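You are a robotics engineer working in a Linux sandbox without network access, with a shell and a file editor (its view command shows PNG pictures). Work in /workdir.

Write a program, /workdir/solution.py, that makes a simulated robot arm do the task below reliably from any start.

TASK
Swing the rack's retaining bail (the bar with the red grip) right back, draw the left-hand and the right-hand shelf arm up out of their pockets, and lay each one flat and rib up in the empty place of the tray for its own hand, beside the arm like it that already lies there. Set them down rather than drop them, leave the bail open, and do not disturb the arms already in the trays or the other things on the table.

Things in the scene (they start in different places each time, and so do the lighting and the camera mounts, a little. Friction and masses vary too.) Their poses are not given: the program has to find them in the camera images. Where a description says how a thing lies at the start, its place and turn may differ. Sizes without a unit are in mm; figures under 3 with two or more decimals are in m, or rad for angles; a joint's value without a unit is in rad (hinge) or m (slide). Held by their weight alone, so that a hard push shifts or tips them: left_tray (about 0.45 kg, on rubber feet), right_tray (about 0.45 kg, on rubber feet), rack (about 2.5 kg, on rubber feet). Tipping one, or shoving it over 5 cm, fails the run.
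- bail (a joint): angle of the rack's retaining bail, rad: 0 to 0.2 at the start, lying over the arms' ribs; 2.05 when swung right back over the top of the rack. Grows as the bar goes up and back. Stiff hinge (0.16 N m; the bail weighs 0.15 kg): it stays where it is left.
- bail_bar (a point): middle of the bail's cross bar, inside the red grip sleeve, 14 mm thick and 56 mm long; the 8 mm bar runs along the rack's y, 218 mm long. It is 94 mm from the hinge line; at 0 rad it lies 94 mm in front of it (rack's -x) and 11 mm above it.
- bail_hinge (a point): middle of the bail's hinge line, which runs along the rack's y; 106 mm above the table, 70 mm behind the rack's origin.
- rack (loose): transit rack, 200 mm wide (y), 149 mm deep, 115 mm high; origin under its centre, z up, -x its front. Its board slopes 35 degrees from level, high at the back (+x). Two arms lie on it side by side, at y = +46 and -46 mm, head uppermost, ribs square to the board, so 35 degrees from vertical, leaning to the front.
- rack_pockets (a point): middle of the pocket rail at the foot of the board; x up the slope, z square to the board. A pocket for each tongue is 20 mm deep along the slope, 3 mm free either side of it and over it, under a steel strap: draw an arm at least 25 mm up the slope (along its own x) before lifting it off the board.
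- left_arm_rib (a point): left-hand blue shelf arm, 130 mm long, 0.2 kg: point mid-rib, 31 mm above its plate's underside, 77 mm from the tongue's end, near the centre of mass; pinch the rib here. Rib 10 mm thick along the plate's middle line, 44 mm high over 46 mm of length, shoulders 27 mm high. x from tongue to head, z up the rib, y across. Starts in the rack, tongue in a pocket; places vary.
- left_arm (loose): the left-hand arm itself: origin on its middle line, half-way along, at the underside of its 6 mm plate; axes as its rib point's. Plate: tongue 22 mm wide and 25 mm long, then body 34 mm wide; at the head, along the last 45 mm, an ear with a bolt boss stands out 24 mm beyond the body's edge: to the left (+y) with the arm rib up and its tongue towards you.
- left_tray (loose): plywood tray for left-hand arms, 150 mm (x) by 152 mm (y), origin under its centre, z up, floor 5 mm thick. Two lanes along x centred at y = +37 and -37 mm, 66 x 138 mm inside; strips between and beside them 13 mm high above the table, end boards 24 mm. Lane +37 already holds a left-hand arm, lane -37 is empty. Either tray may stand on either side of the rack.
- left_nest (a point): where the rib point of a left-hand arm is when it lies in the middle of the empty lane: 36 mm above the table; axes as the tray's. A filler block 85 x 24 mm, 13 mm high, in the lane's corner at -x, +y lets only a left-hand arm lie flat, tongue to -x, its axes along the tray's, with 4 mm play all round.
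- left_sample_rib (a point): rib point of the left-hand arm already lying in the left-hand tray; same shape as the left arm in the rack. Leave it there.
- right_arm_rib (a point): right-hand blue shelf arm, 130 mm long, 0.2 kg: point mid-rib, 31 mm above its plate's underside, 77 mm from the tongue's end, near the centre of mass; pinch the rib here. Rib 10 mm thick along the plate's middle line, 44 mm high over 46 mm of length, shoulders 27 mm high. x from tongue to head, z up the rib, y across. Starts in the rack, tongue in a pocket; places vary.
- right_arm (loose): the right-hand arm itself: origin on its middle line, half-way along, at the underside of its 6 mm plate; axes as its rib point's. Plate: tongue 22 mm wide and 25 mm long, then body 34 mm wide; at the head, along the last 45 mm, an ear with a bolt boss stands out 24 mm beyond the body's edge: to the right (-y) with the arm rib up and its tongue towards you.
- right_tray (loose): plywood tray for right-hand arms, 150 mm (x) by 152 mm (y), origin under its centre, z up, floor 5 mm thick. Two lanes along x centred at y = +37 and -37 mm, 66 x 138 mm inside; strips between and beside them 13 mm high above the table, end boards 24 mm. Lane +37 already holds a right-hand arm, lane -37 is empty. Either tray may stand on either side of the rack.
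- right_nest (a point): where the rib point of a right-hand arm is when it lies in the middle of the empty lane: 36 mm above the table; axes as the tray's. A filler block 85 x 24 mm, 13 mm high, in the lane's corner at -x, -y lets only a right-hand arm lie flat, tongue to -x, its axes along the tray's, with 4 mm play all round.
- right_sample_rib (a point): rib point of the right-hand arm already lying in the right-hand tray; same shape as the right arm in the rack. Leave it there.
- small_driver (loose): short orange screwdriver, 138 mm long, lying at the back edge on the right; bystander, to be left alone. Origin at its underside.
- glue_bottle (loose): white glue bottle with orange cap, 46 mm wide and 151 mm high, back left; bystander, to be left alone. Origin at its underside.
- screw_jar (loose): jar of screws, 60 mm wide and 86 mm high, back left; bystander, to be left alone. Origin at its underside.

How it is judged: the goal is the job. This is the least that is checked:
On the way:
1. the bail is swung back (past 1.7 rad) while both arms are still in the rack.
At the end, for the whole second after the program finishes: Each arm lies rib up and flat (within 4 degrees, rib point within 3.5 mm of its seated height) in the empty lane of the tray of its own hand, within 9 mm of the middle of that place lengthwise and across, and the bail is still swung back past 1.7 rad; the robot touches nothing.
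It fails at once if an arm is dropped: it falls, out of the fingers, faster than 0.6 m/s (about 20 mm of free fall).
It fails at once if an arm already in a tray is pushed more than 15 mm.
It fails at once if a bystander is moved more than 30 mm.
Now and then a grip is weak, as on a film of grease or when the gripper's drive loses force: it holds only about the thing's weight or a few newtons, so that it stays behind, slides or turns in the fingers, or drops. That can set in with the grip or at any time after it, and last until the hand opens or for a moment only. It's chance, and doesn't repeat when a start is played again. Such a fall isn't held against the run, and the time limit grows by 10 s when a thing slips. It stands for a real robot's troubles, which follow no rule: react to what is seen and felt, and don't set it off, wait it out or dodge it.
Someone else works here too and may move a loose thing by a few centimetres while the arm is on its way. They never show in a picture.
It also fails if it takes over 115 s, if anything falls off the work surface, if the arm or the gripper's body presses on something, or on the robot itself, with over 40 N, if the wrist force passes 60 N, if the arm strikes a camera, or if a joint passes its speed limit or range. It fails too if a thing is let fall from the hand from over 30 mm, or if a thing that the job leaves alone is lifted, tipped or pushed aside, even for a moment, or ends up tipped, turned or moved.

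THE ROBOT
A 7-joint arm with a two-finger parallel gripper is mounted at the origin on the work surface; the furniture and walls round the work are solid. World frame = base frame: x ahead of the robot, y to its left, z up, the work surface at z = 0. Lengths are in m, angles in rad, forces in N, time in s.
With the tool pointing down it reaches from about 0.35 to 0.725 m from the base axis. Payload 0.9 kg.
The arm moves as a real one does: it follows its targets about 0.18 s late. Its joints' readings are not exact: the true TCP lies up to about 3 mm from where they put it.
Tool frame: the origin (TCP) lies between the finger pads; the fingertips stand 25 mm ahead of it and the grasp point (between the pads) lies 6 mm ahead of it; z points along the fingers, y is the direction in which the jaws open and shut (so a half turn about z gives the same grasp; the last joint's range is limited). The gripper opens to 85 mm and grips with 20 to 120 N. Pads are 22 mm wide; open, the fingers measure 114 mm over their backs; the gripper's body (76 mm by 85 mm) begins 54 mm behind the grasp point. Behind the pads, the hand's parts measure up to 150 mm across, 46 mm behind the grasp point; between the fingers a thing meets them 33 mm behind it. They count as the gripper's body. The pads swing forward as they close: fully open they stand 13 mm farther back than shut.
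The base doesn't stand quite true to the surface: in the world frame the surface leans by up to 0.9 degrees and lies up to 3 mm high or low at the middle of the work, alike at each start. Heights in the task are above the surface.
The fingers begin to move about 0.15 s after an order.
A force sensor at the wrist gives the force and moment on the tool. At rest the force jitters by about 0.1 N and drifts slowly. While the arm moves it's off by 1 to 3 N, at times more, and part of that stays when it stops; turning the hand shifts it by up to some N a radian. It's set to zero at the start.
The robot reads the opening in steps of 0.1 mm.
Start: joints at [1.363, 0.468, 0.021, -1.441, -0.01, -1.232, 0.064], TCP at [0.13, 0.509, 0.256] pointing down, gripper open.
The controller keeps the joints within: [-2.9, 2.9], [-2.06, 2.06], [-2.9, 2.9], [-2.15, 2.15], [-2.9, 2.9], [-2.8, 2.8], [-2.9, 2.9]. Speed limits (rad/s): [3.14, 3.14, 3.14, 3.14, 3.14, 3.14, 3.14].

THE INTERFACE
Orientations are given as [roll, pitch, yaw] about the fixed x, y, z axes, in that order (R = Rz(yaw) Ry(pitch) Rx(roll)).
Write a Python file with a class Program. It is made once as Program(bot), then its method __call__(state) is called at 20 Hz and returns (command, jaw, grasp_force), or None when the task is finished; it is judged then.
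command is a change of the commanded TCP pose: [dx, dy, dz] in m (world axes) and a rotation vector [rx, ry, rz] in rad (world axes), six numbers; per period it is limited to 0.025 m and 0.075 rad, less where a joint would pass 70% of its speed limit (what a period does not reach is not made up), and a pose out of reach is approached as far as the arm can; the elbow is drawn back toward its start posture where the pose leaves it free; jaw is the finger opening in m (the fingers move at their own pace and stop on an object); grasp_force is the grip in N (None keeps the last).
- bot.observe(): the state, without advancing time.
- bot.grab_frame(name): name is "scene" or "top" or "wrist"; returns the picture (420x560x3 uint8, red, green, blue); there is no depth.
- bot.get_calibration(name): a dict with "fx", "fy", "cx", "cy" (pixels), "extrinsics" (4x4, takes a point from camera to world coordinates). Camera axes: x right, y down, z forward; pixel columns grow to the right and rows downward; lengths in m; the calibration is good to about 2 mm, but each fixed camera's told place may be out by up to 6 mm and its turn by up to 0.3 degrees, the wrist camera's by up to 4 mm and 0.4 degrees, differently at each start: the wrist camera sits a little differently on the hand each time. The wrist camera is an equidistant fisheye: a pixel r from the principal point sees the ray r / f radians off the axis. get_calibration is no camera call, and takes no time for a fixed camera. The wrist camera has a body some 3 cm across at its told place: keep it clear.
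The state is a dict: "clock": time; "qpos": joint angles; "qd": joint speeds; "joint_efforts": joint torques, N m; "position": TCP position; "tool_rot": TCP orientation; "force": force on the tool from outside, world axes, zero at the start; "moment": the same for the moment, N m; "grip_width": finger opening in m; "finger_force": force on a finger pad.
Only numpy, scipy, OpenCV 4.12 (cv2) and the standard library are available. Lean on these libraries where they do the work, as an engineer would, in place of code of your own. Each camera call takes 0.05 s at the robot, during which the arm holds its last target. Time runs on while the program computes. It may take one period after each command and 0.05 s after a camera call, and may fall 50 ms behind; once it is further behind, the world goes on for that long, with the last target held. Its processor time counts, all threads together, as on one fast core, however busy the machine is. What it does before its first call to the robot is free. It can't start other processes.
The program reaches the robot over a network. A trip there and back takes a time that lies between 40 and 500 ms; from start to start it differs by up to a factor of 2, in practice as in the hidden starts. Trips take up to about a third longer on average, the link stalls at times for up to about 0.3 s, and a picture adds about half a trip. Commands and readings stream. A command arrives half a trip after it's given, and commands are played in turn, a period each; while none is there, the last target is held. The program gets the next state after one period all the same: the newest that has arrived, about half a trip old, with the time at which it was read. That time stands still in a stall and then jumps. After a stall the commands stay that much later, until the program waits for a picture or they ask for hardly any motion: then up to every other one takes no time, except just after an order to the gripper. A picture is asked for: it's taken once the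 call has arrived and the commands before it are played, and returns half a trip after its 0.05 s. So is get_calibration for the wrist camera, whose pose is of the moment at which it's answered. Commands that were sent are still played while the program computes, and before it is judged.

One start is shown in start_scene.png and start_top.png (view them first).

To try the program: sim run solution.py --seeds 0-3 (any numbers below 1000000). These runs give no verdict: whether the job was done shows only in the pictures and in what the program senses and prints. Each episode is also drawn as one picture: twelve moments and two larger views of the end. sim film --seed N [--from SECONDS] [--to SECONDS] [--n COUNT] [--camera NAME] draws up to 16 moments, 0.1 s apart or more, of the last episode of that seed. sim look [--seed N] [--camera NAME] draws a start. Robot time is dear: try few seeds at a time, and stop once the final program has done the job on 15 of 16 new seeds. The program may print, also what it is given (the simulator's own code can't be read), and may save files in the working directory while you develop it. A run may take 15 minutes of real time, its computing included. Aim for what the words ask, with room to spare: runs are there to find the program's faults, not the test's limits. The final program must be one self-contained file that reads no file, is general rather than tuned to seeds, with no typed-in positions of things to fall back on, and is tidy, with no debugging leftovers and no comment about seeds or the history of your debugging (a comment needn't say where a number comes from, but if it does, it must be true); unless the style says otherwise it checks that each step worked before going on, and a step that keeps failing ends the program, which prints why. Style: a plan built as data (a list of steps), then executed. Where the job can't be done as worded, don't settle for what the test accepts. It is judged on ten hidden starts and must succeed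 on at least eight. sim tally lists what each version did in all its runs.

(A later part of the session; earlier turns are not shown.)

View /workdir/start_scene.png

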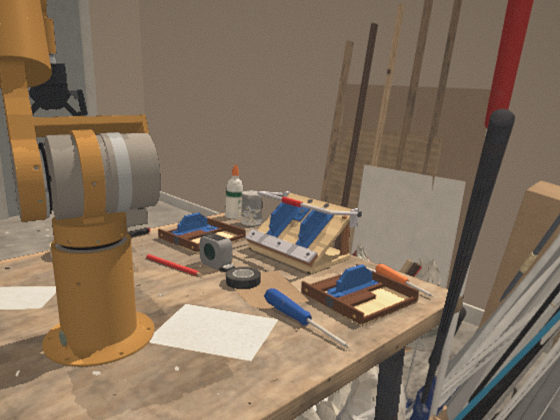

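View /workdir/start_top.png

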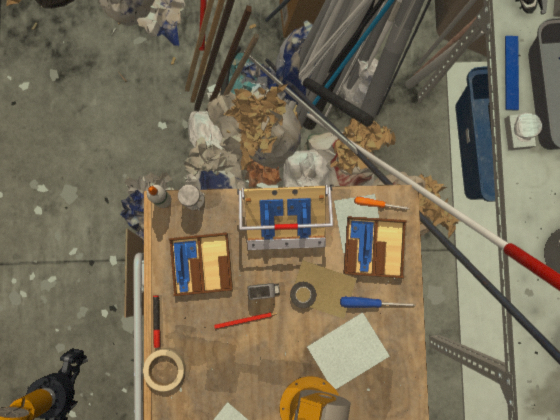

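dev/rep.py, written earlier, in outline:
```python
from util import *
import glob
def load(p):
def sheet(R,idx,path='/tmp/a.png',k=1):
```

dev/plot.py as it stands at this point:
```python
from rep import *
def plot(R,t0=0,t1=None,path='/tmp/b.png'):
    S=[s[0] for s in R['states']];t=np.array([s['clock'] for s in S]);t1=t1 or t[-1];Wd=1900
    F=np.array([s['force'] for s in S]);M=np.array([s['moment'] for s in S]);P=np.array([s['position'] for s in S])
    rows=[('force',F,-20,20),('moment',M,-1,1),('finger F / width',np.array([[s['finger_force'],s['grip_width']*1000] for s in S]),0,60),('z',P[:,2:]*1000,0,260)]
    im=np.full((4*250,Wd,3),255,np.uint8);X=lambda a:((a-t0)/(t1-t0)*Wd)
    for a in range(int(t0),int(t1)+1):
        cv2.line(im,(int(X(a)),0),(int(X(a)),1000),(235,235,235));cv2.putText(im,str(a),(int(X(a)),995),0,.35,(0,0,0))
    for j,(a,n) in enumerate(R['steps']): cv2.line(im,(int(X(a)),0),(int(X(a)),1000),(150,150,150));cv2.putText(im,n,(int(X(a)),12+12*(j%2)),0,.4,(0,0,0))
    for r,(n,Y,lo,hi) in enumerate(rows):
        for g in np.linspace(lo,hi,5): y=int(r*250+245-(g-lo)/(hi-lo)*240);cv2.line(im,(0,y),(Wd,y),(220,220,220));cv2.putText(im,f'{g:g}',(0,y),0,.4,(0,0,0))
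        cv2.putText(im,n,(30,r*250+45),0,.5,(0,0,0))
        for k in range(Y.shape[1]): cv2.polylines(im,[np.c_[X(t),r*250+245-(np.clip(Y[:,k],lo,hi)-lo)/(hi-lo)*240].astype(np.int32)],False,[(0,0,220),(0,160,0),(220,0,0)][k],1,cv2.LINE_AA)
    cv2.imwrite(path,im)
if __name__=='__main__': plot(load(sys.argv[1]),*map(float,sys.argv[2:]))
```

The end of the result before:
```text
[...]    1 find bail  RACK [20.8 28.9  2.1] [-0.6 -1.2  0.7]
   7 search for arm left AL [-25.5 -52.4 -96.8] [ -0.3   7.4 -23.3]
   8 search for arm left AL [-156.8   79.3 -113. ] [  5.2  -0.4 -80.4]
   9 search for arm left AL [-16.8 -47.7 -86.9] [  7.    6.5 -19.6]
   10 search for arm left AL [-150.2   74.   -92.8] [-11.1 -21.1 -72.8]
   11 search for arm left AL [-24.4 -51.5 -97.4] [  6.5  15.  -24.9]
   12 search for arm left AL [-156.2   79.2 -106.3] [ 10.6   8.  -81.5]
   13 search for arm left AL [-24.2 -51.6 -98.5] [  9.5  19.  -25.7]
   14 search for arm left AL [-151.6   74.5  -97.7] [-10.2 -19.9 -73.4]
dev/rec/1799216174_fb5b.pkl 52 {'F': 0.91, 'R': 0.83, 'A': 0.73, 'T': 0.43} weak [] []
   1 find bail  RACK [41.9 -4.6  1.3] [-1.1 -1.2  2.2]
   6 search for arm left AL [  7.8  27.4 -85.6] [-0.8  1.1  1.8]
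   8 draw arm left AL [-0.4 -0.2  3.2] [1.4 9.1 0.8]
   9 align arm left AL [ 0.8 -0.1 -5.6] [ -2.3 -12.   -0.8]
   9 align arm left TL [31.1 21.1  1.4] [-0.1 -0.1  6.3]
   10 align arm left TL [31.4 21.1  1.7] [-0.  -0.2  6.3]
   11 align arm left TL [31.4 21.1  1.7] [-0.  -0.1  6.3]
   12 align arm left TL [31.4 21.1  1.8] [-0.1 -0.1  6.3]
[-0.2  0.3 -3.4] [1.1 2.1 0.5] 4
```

```bash
cd /workdir && python3 -c "
import sys;sys.path.insert(0,'dev')
from rep import *
R=load(glob.glob('dev/rec/*86a8.pkl')[0]);sheet(R,[5,6,7,8],'/tmp/c.png',1.6)
"; python3 dev/rep.py dev/rec/*fb5b.pkl | tail -42; python3 dev/plot.py dev/rec/*fb5b.pkl 20 52
```

View /tmp/c.png

View /tmp/a.png

```text
          3 FINGER 0.91  88 [ 0.3 -3.1 -3.6] 
          3 RACK   0.83 349 [458.4  92.4   1.2  -1.6  -0.3  -5.3] 2.039
  17.8 find arm left          F 2.4 q4 -2.03
          4 FINGER 0.92  90 [ 0.1 -3.  -3.6] 
          4 AL     0.99  98 [450.4  50.6  57.1  -1.2 -35.3  -5.1] 
  21.2 grip arm left          F 15.3 q4 -2.1
  24.8 draw arm left          F 15.0 q4 -2.1
          5 AL     1.00  78 [475.9  48.3  77.8  -0.9 -36.9  -5. ] inhand [  1.4  -0.  -43.    0.3 -20.2  -0. ]
  27.0 carry arm left         F 3.4 q4 -2.02
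  29.9 search for arm left    F 2.6 q4 -1.87
          6 FINGER 0.92  89 [ 0.4 -3.  -3.8] 
          6 AL     0.93  91 [ 389.6 -144.1   13.4   -0.9    0.5   -5.7] 
  33.6 find arm left          F 1.5 q4 -1.97
          7 FINGER 0.92  90 [ 0.3 -3.1 -3.7] 
          7 AL     0.85 105 [ 390.3 -143.3   13.6   -0.5    1.1   -5.8] 
          7 AL     0.85 105 [ 390.3 -143.3   13.6   -0.5    1.1   -5.8] 
          7 AL     0.76  96 [ 390.6 -142.8   13.1   10.9    1.1   -5.7] 
          7 AL     0.80 118 [ 390.6 -143.5   19.4  -14.6   -2.9   -5.2] 
          7 AL     0.85 105 [ 390.3 -143.3   13.3    0.1    1.4   -5.8] 
  35.9 grip arm left          F 4.6 q4 -1.97
  44.2 draw arm left          F 5.0 q4 -1.97
          8 AL     0.70  50 [ 390.  -143.1   19.8   -1.1   -2.1   -5.7] inhand [-12.7  -0.1 -47.3   0.2  -2.3   0. ]
          8 AL     0.73  41 [ 390.2 -143.3   25.2   -0.8    9.7   -4.9] inhand [-12.5  -0.3 -41.8   0.6   9.4   1.1]
          8 AL     0.73  51 [ 390.5 -143.2   17.5   -1.3   -7.    -6.1] inhand [-12.2  -0.1 -49.6   0.   -7.3  -0.4]
          8 AL     0.25  14 [ 384.  -141.9   35.3   -1.1   25.3   -5.9] inhand [-18.9   0.1 -31.8   0.4  25.1   0.5]
          8 AL     0.69  48 [ 389.9 -143.2   18.    -1.2   -3.3   -5.6] inhand [-12.8  -0.2 -49.1   0.2  -3.5   0.1]
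          8 AL     0.73  40 [ 389.8 -143.3   22.9   -0.6    8.    -4.6] inhand [-12.9  -0.4 -44.2   0.7   7.8   1.3]
  45.9 carry arm left         F 4.1 q4 -1.96
  47.8 align arm left         F 2.7 q4 -1.97
          9 AL     0.86  60 [ 348.2 -275.2   65.8   -0.4   -6.6  -10.3] inhand [-13.   -0.2 -43.2   0.1   2.8   0.2]
          9 AL     0.65  36 [ 348.5 -275.3   73.2   -0.3    7.6   -9.9] inhand [-11.5  -0.3 -35.9   0.3  17.    0.7]
          9 AL     0.99  70 [ 349.2 -275.5   61.6   -0.2  -12.2  -10.3] inhand [-12.7  -0.2 -47.5   0.2  -2.8   0.2]
          9 TL     0.43  89 [ 387.5 -205.8    1.4   -0.1   -0.1   -3.3] 
  48.9 align arm left         F 2.3 q4 -1.98
         10 AL     0.99  70 [ 349.1 -275.4   61.3   -0.3  -12.2  -10.4] inhand [-12.8  -0.2 -47.6   0.2  -2.8   0.1]
         10 TL     0.46  97 [ 387.9 -205.7    1.7   -0.    -0.2   -3.3] 
  50.1 align arm left         F 2.2 q4 -1.98
         11 AL     1.00  71 [ 349.1 -275.4   61.3   -0.3  -12.2  -10.4] inhand [-12.8  -0.2 -47.6   0.1  -2.8   0.1]
         11 TL     0.48 100 [ 387.8 -205.7    1.7   -0.    -0.1   -3.3] 
  51.4 align arm left         F 2.2 q4 -1.98
         12 AL     0.99  70 [ 349.1 -275.4   61.3   -0.3  -12.2  -10.3] inhand [-12.8  -0.2 -47.6   0.1  -2.8   0.1]
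         12 TL     0.47  96 [ 387.8 -205.7    1.8   -0.1   -0.2   -3.3]
```

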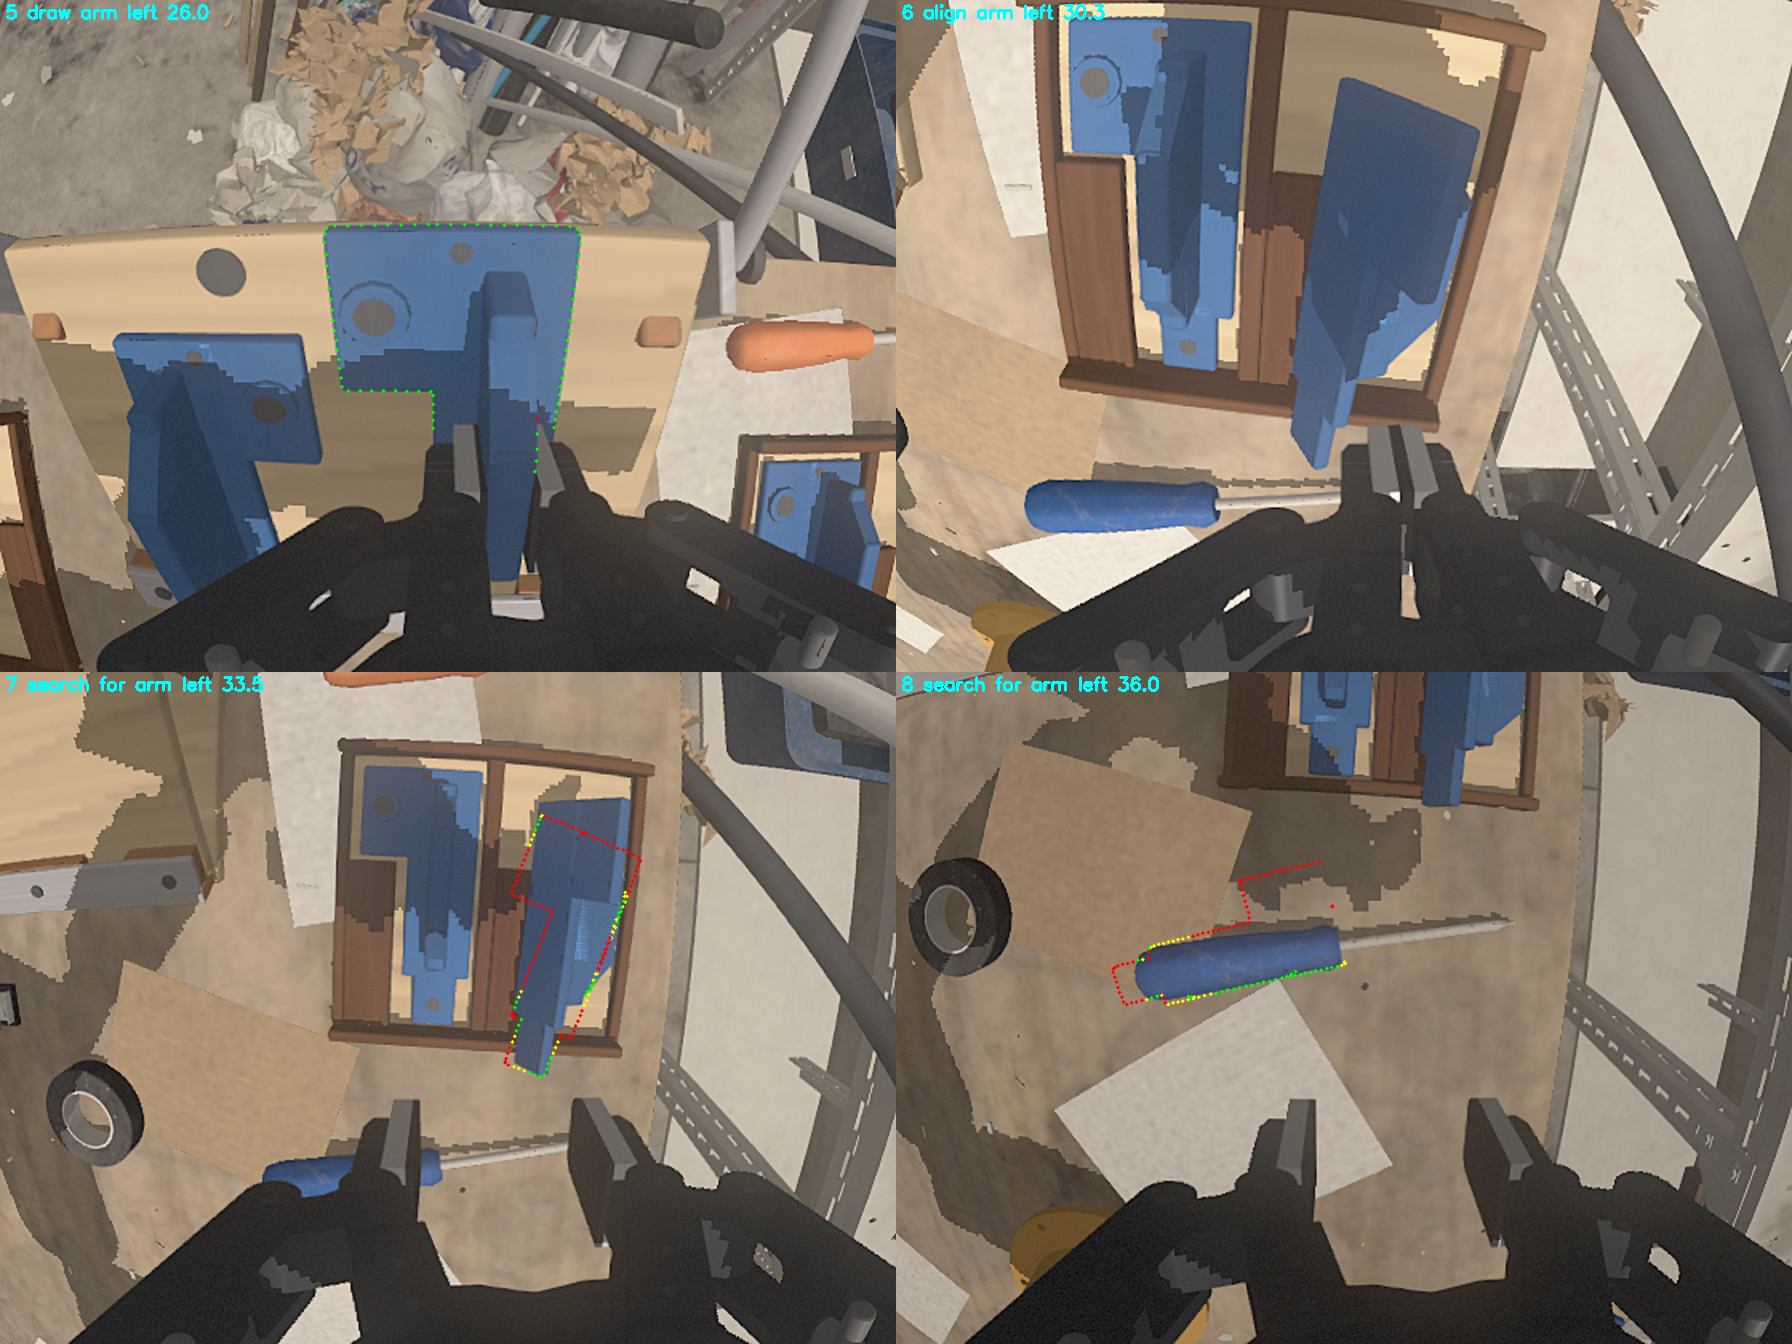

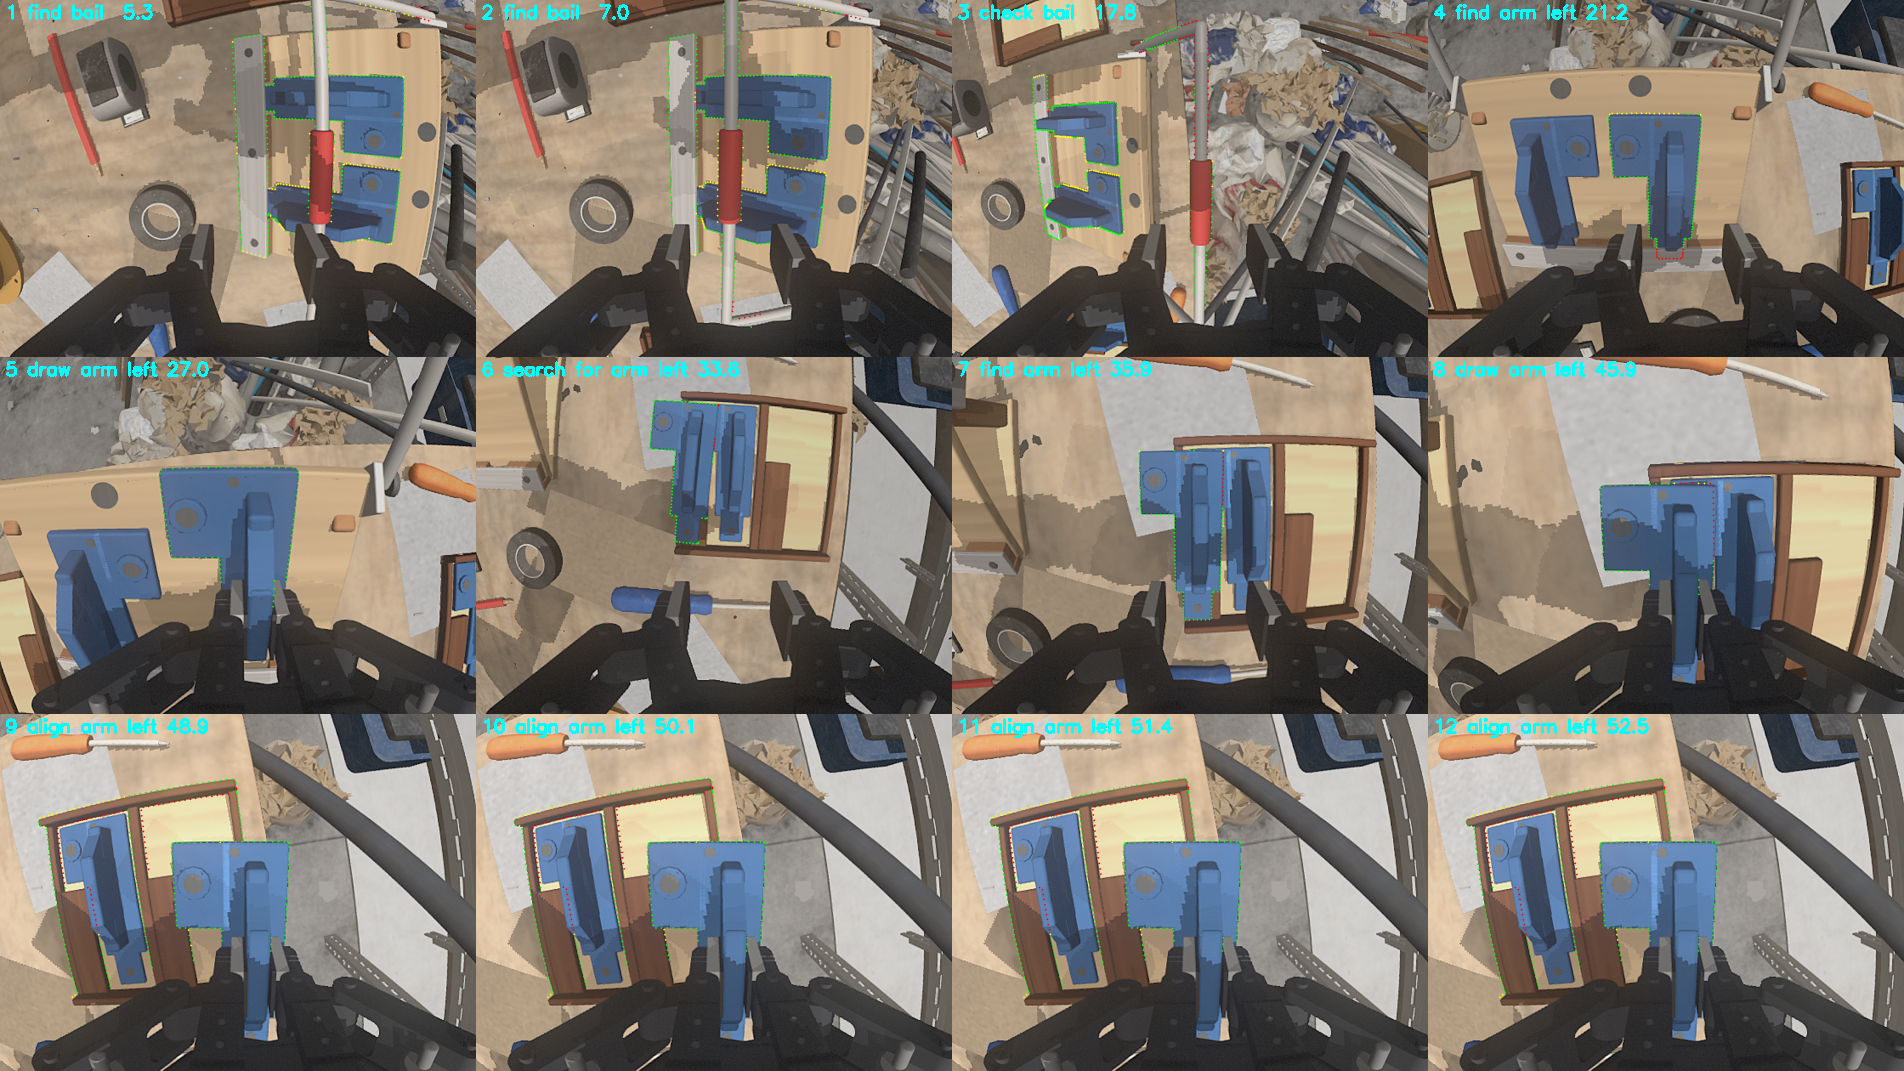

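```bash
cd /workdir && cat > dev/t6.py <<'E'
from rep import *
rows=[]
for p in sorted(glob.glob('dev/rec/*.pkl')):
    R=load(p)
    for s in R['shots']:
        if any(so[0][0][0]=='T' for so,_,_ in s['fits']):
            im=s['im'];v=View(im,s['cal'],s['cam2'],True)
            so,f,_=[x for x in s['fits'] if x[0][0][0][0]=='T'][0];T=so[0][1];h='left' if so[0][0]=='TL' else 'right'
            b=cv2.blur(im,(3,3));print(p[-8:],s['step'],round(f[1],2),'black',np.percentile(b.reshape(-1,3),2,axis=0),end=' ')
            for q in ([.072,0,.024],[.04,0,.013],[.06,-.012,.005],[.067,.06,.005]):
                u=v.project(apply(T,q)).round().astype(int);c=b[u[1],u[0]].astype(float);print(c.astype(int),round((c[0]-c[1])/(c[0]+c[1]+8),2),end=' ')
            print()
            rows.append(np.hstack([im[...,::-1],cv2.cvtColor((v.maps[BROWN]*255).astype(np.uint8),8)])[:330]);break
rows=[cv2.resize(r,None,fx=.8,fy=.8) for r in rows];rows+=[rows[0]*0]*(len(rows)%2)
cv2.imwrite('/tmp/a.png',np.vstack([np.hstack(rows[i:i+2]) for i in range(0,len(rows),2)]))
E
python3 dev/t6.py
```

View /tmp/a.png

```text
5418.pkl align arm left 0.98 black [28. 29. 28.] [120  77  53] 0.21 [36 57 89] -0.21 [252 234 178] 0.04 [122  78  54] 0.21 
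34_0.pkl align arm right 0.91 black [22. 23. 23.] [127  78  53] 0.23 [122  75  51] 0.23 [254 243 187] 0.02 [115  70  47] 0.23 
34_1.pkl align arm left 0.84 black [28. 28. 28.] [61 40 28] 0.19 [44 51 68] -0.07 [123 101  72] 0.09 [64 42 30] 0.19 
34_2.pkl align arm left 0.9 black [31. 30. 28.] [124  80  57] 0.21 [78 52 41] 0.19 [176 141  98] 0.11 [107  68  48] 0.21 
34_3.pkl align arm left 0.98 black [22. 24. 24.] [129  78  53] 0.24 [125  76  52] 0.23 [254 246 190] 0.02 [114  70  47] 0.23 
93_0.pkl align arm left 0.9 black [20. 22. 22.] [80 51 34] 0.21 [33 55 87] -0.23 [158 129  95] 0.1 [78 49 33] 0.21 
93_1.pkl align arm left 0.82 black [21. 22. 21.] [89 55 37] 0.22 [93 59 40] 0.21 [215 170 119] 0.11 [144  89  58] 0.23 
59c2.pkl align arm left 0.95 black [21. 21. 21.] [91 55 37] 0.23 [ 60  97 154] -0.22 [149 121  87] 0.1 [114  90  64] 0.11 
c565.pkl align arm left 0.85 black [30. 30. 31.] [42 63 98] -0.19 [35 56 87] -0.21 [ 47  72 112] -0.2 [77 52 40] 0.18 
f302.pkl align arm left 0.93 black [20. 21. 22.] [67 43 30] 0.2 [72 47 33] 0.2 [ 38  65 100] -0.24 [116  74  51] 0.21 
fb5b.pkl align arm left 0.43 black [19. 19. 20.] [124  80  60] 0.21 [115  74  56] 0.21 [230 203 145] 0.06 [199 188 145] 0.03
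```

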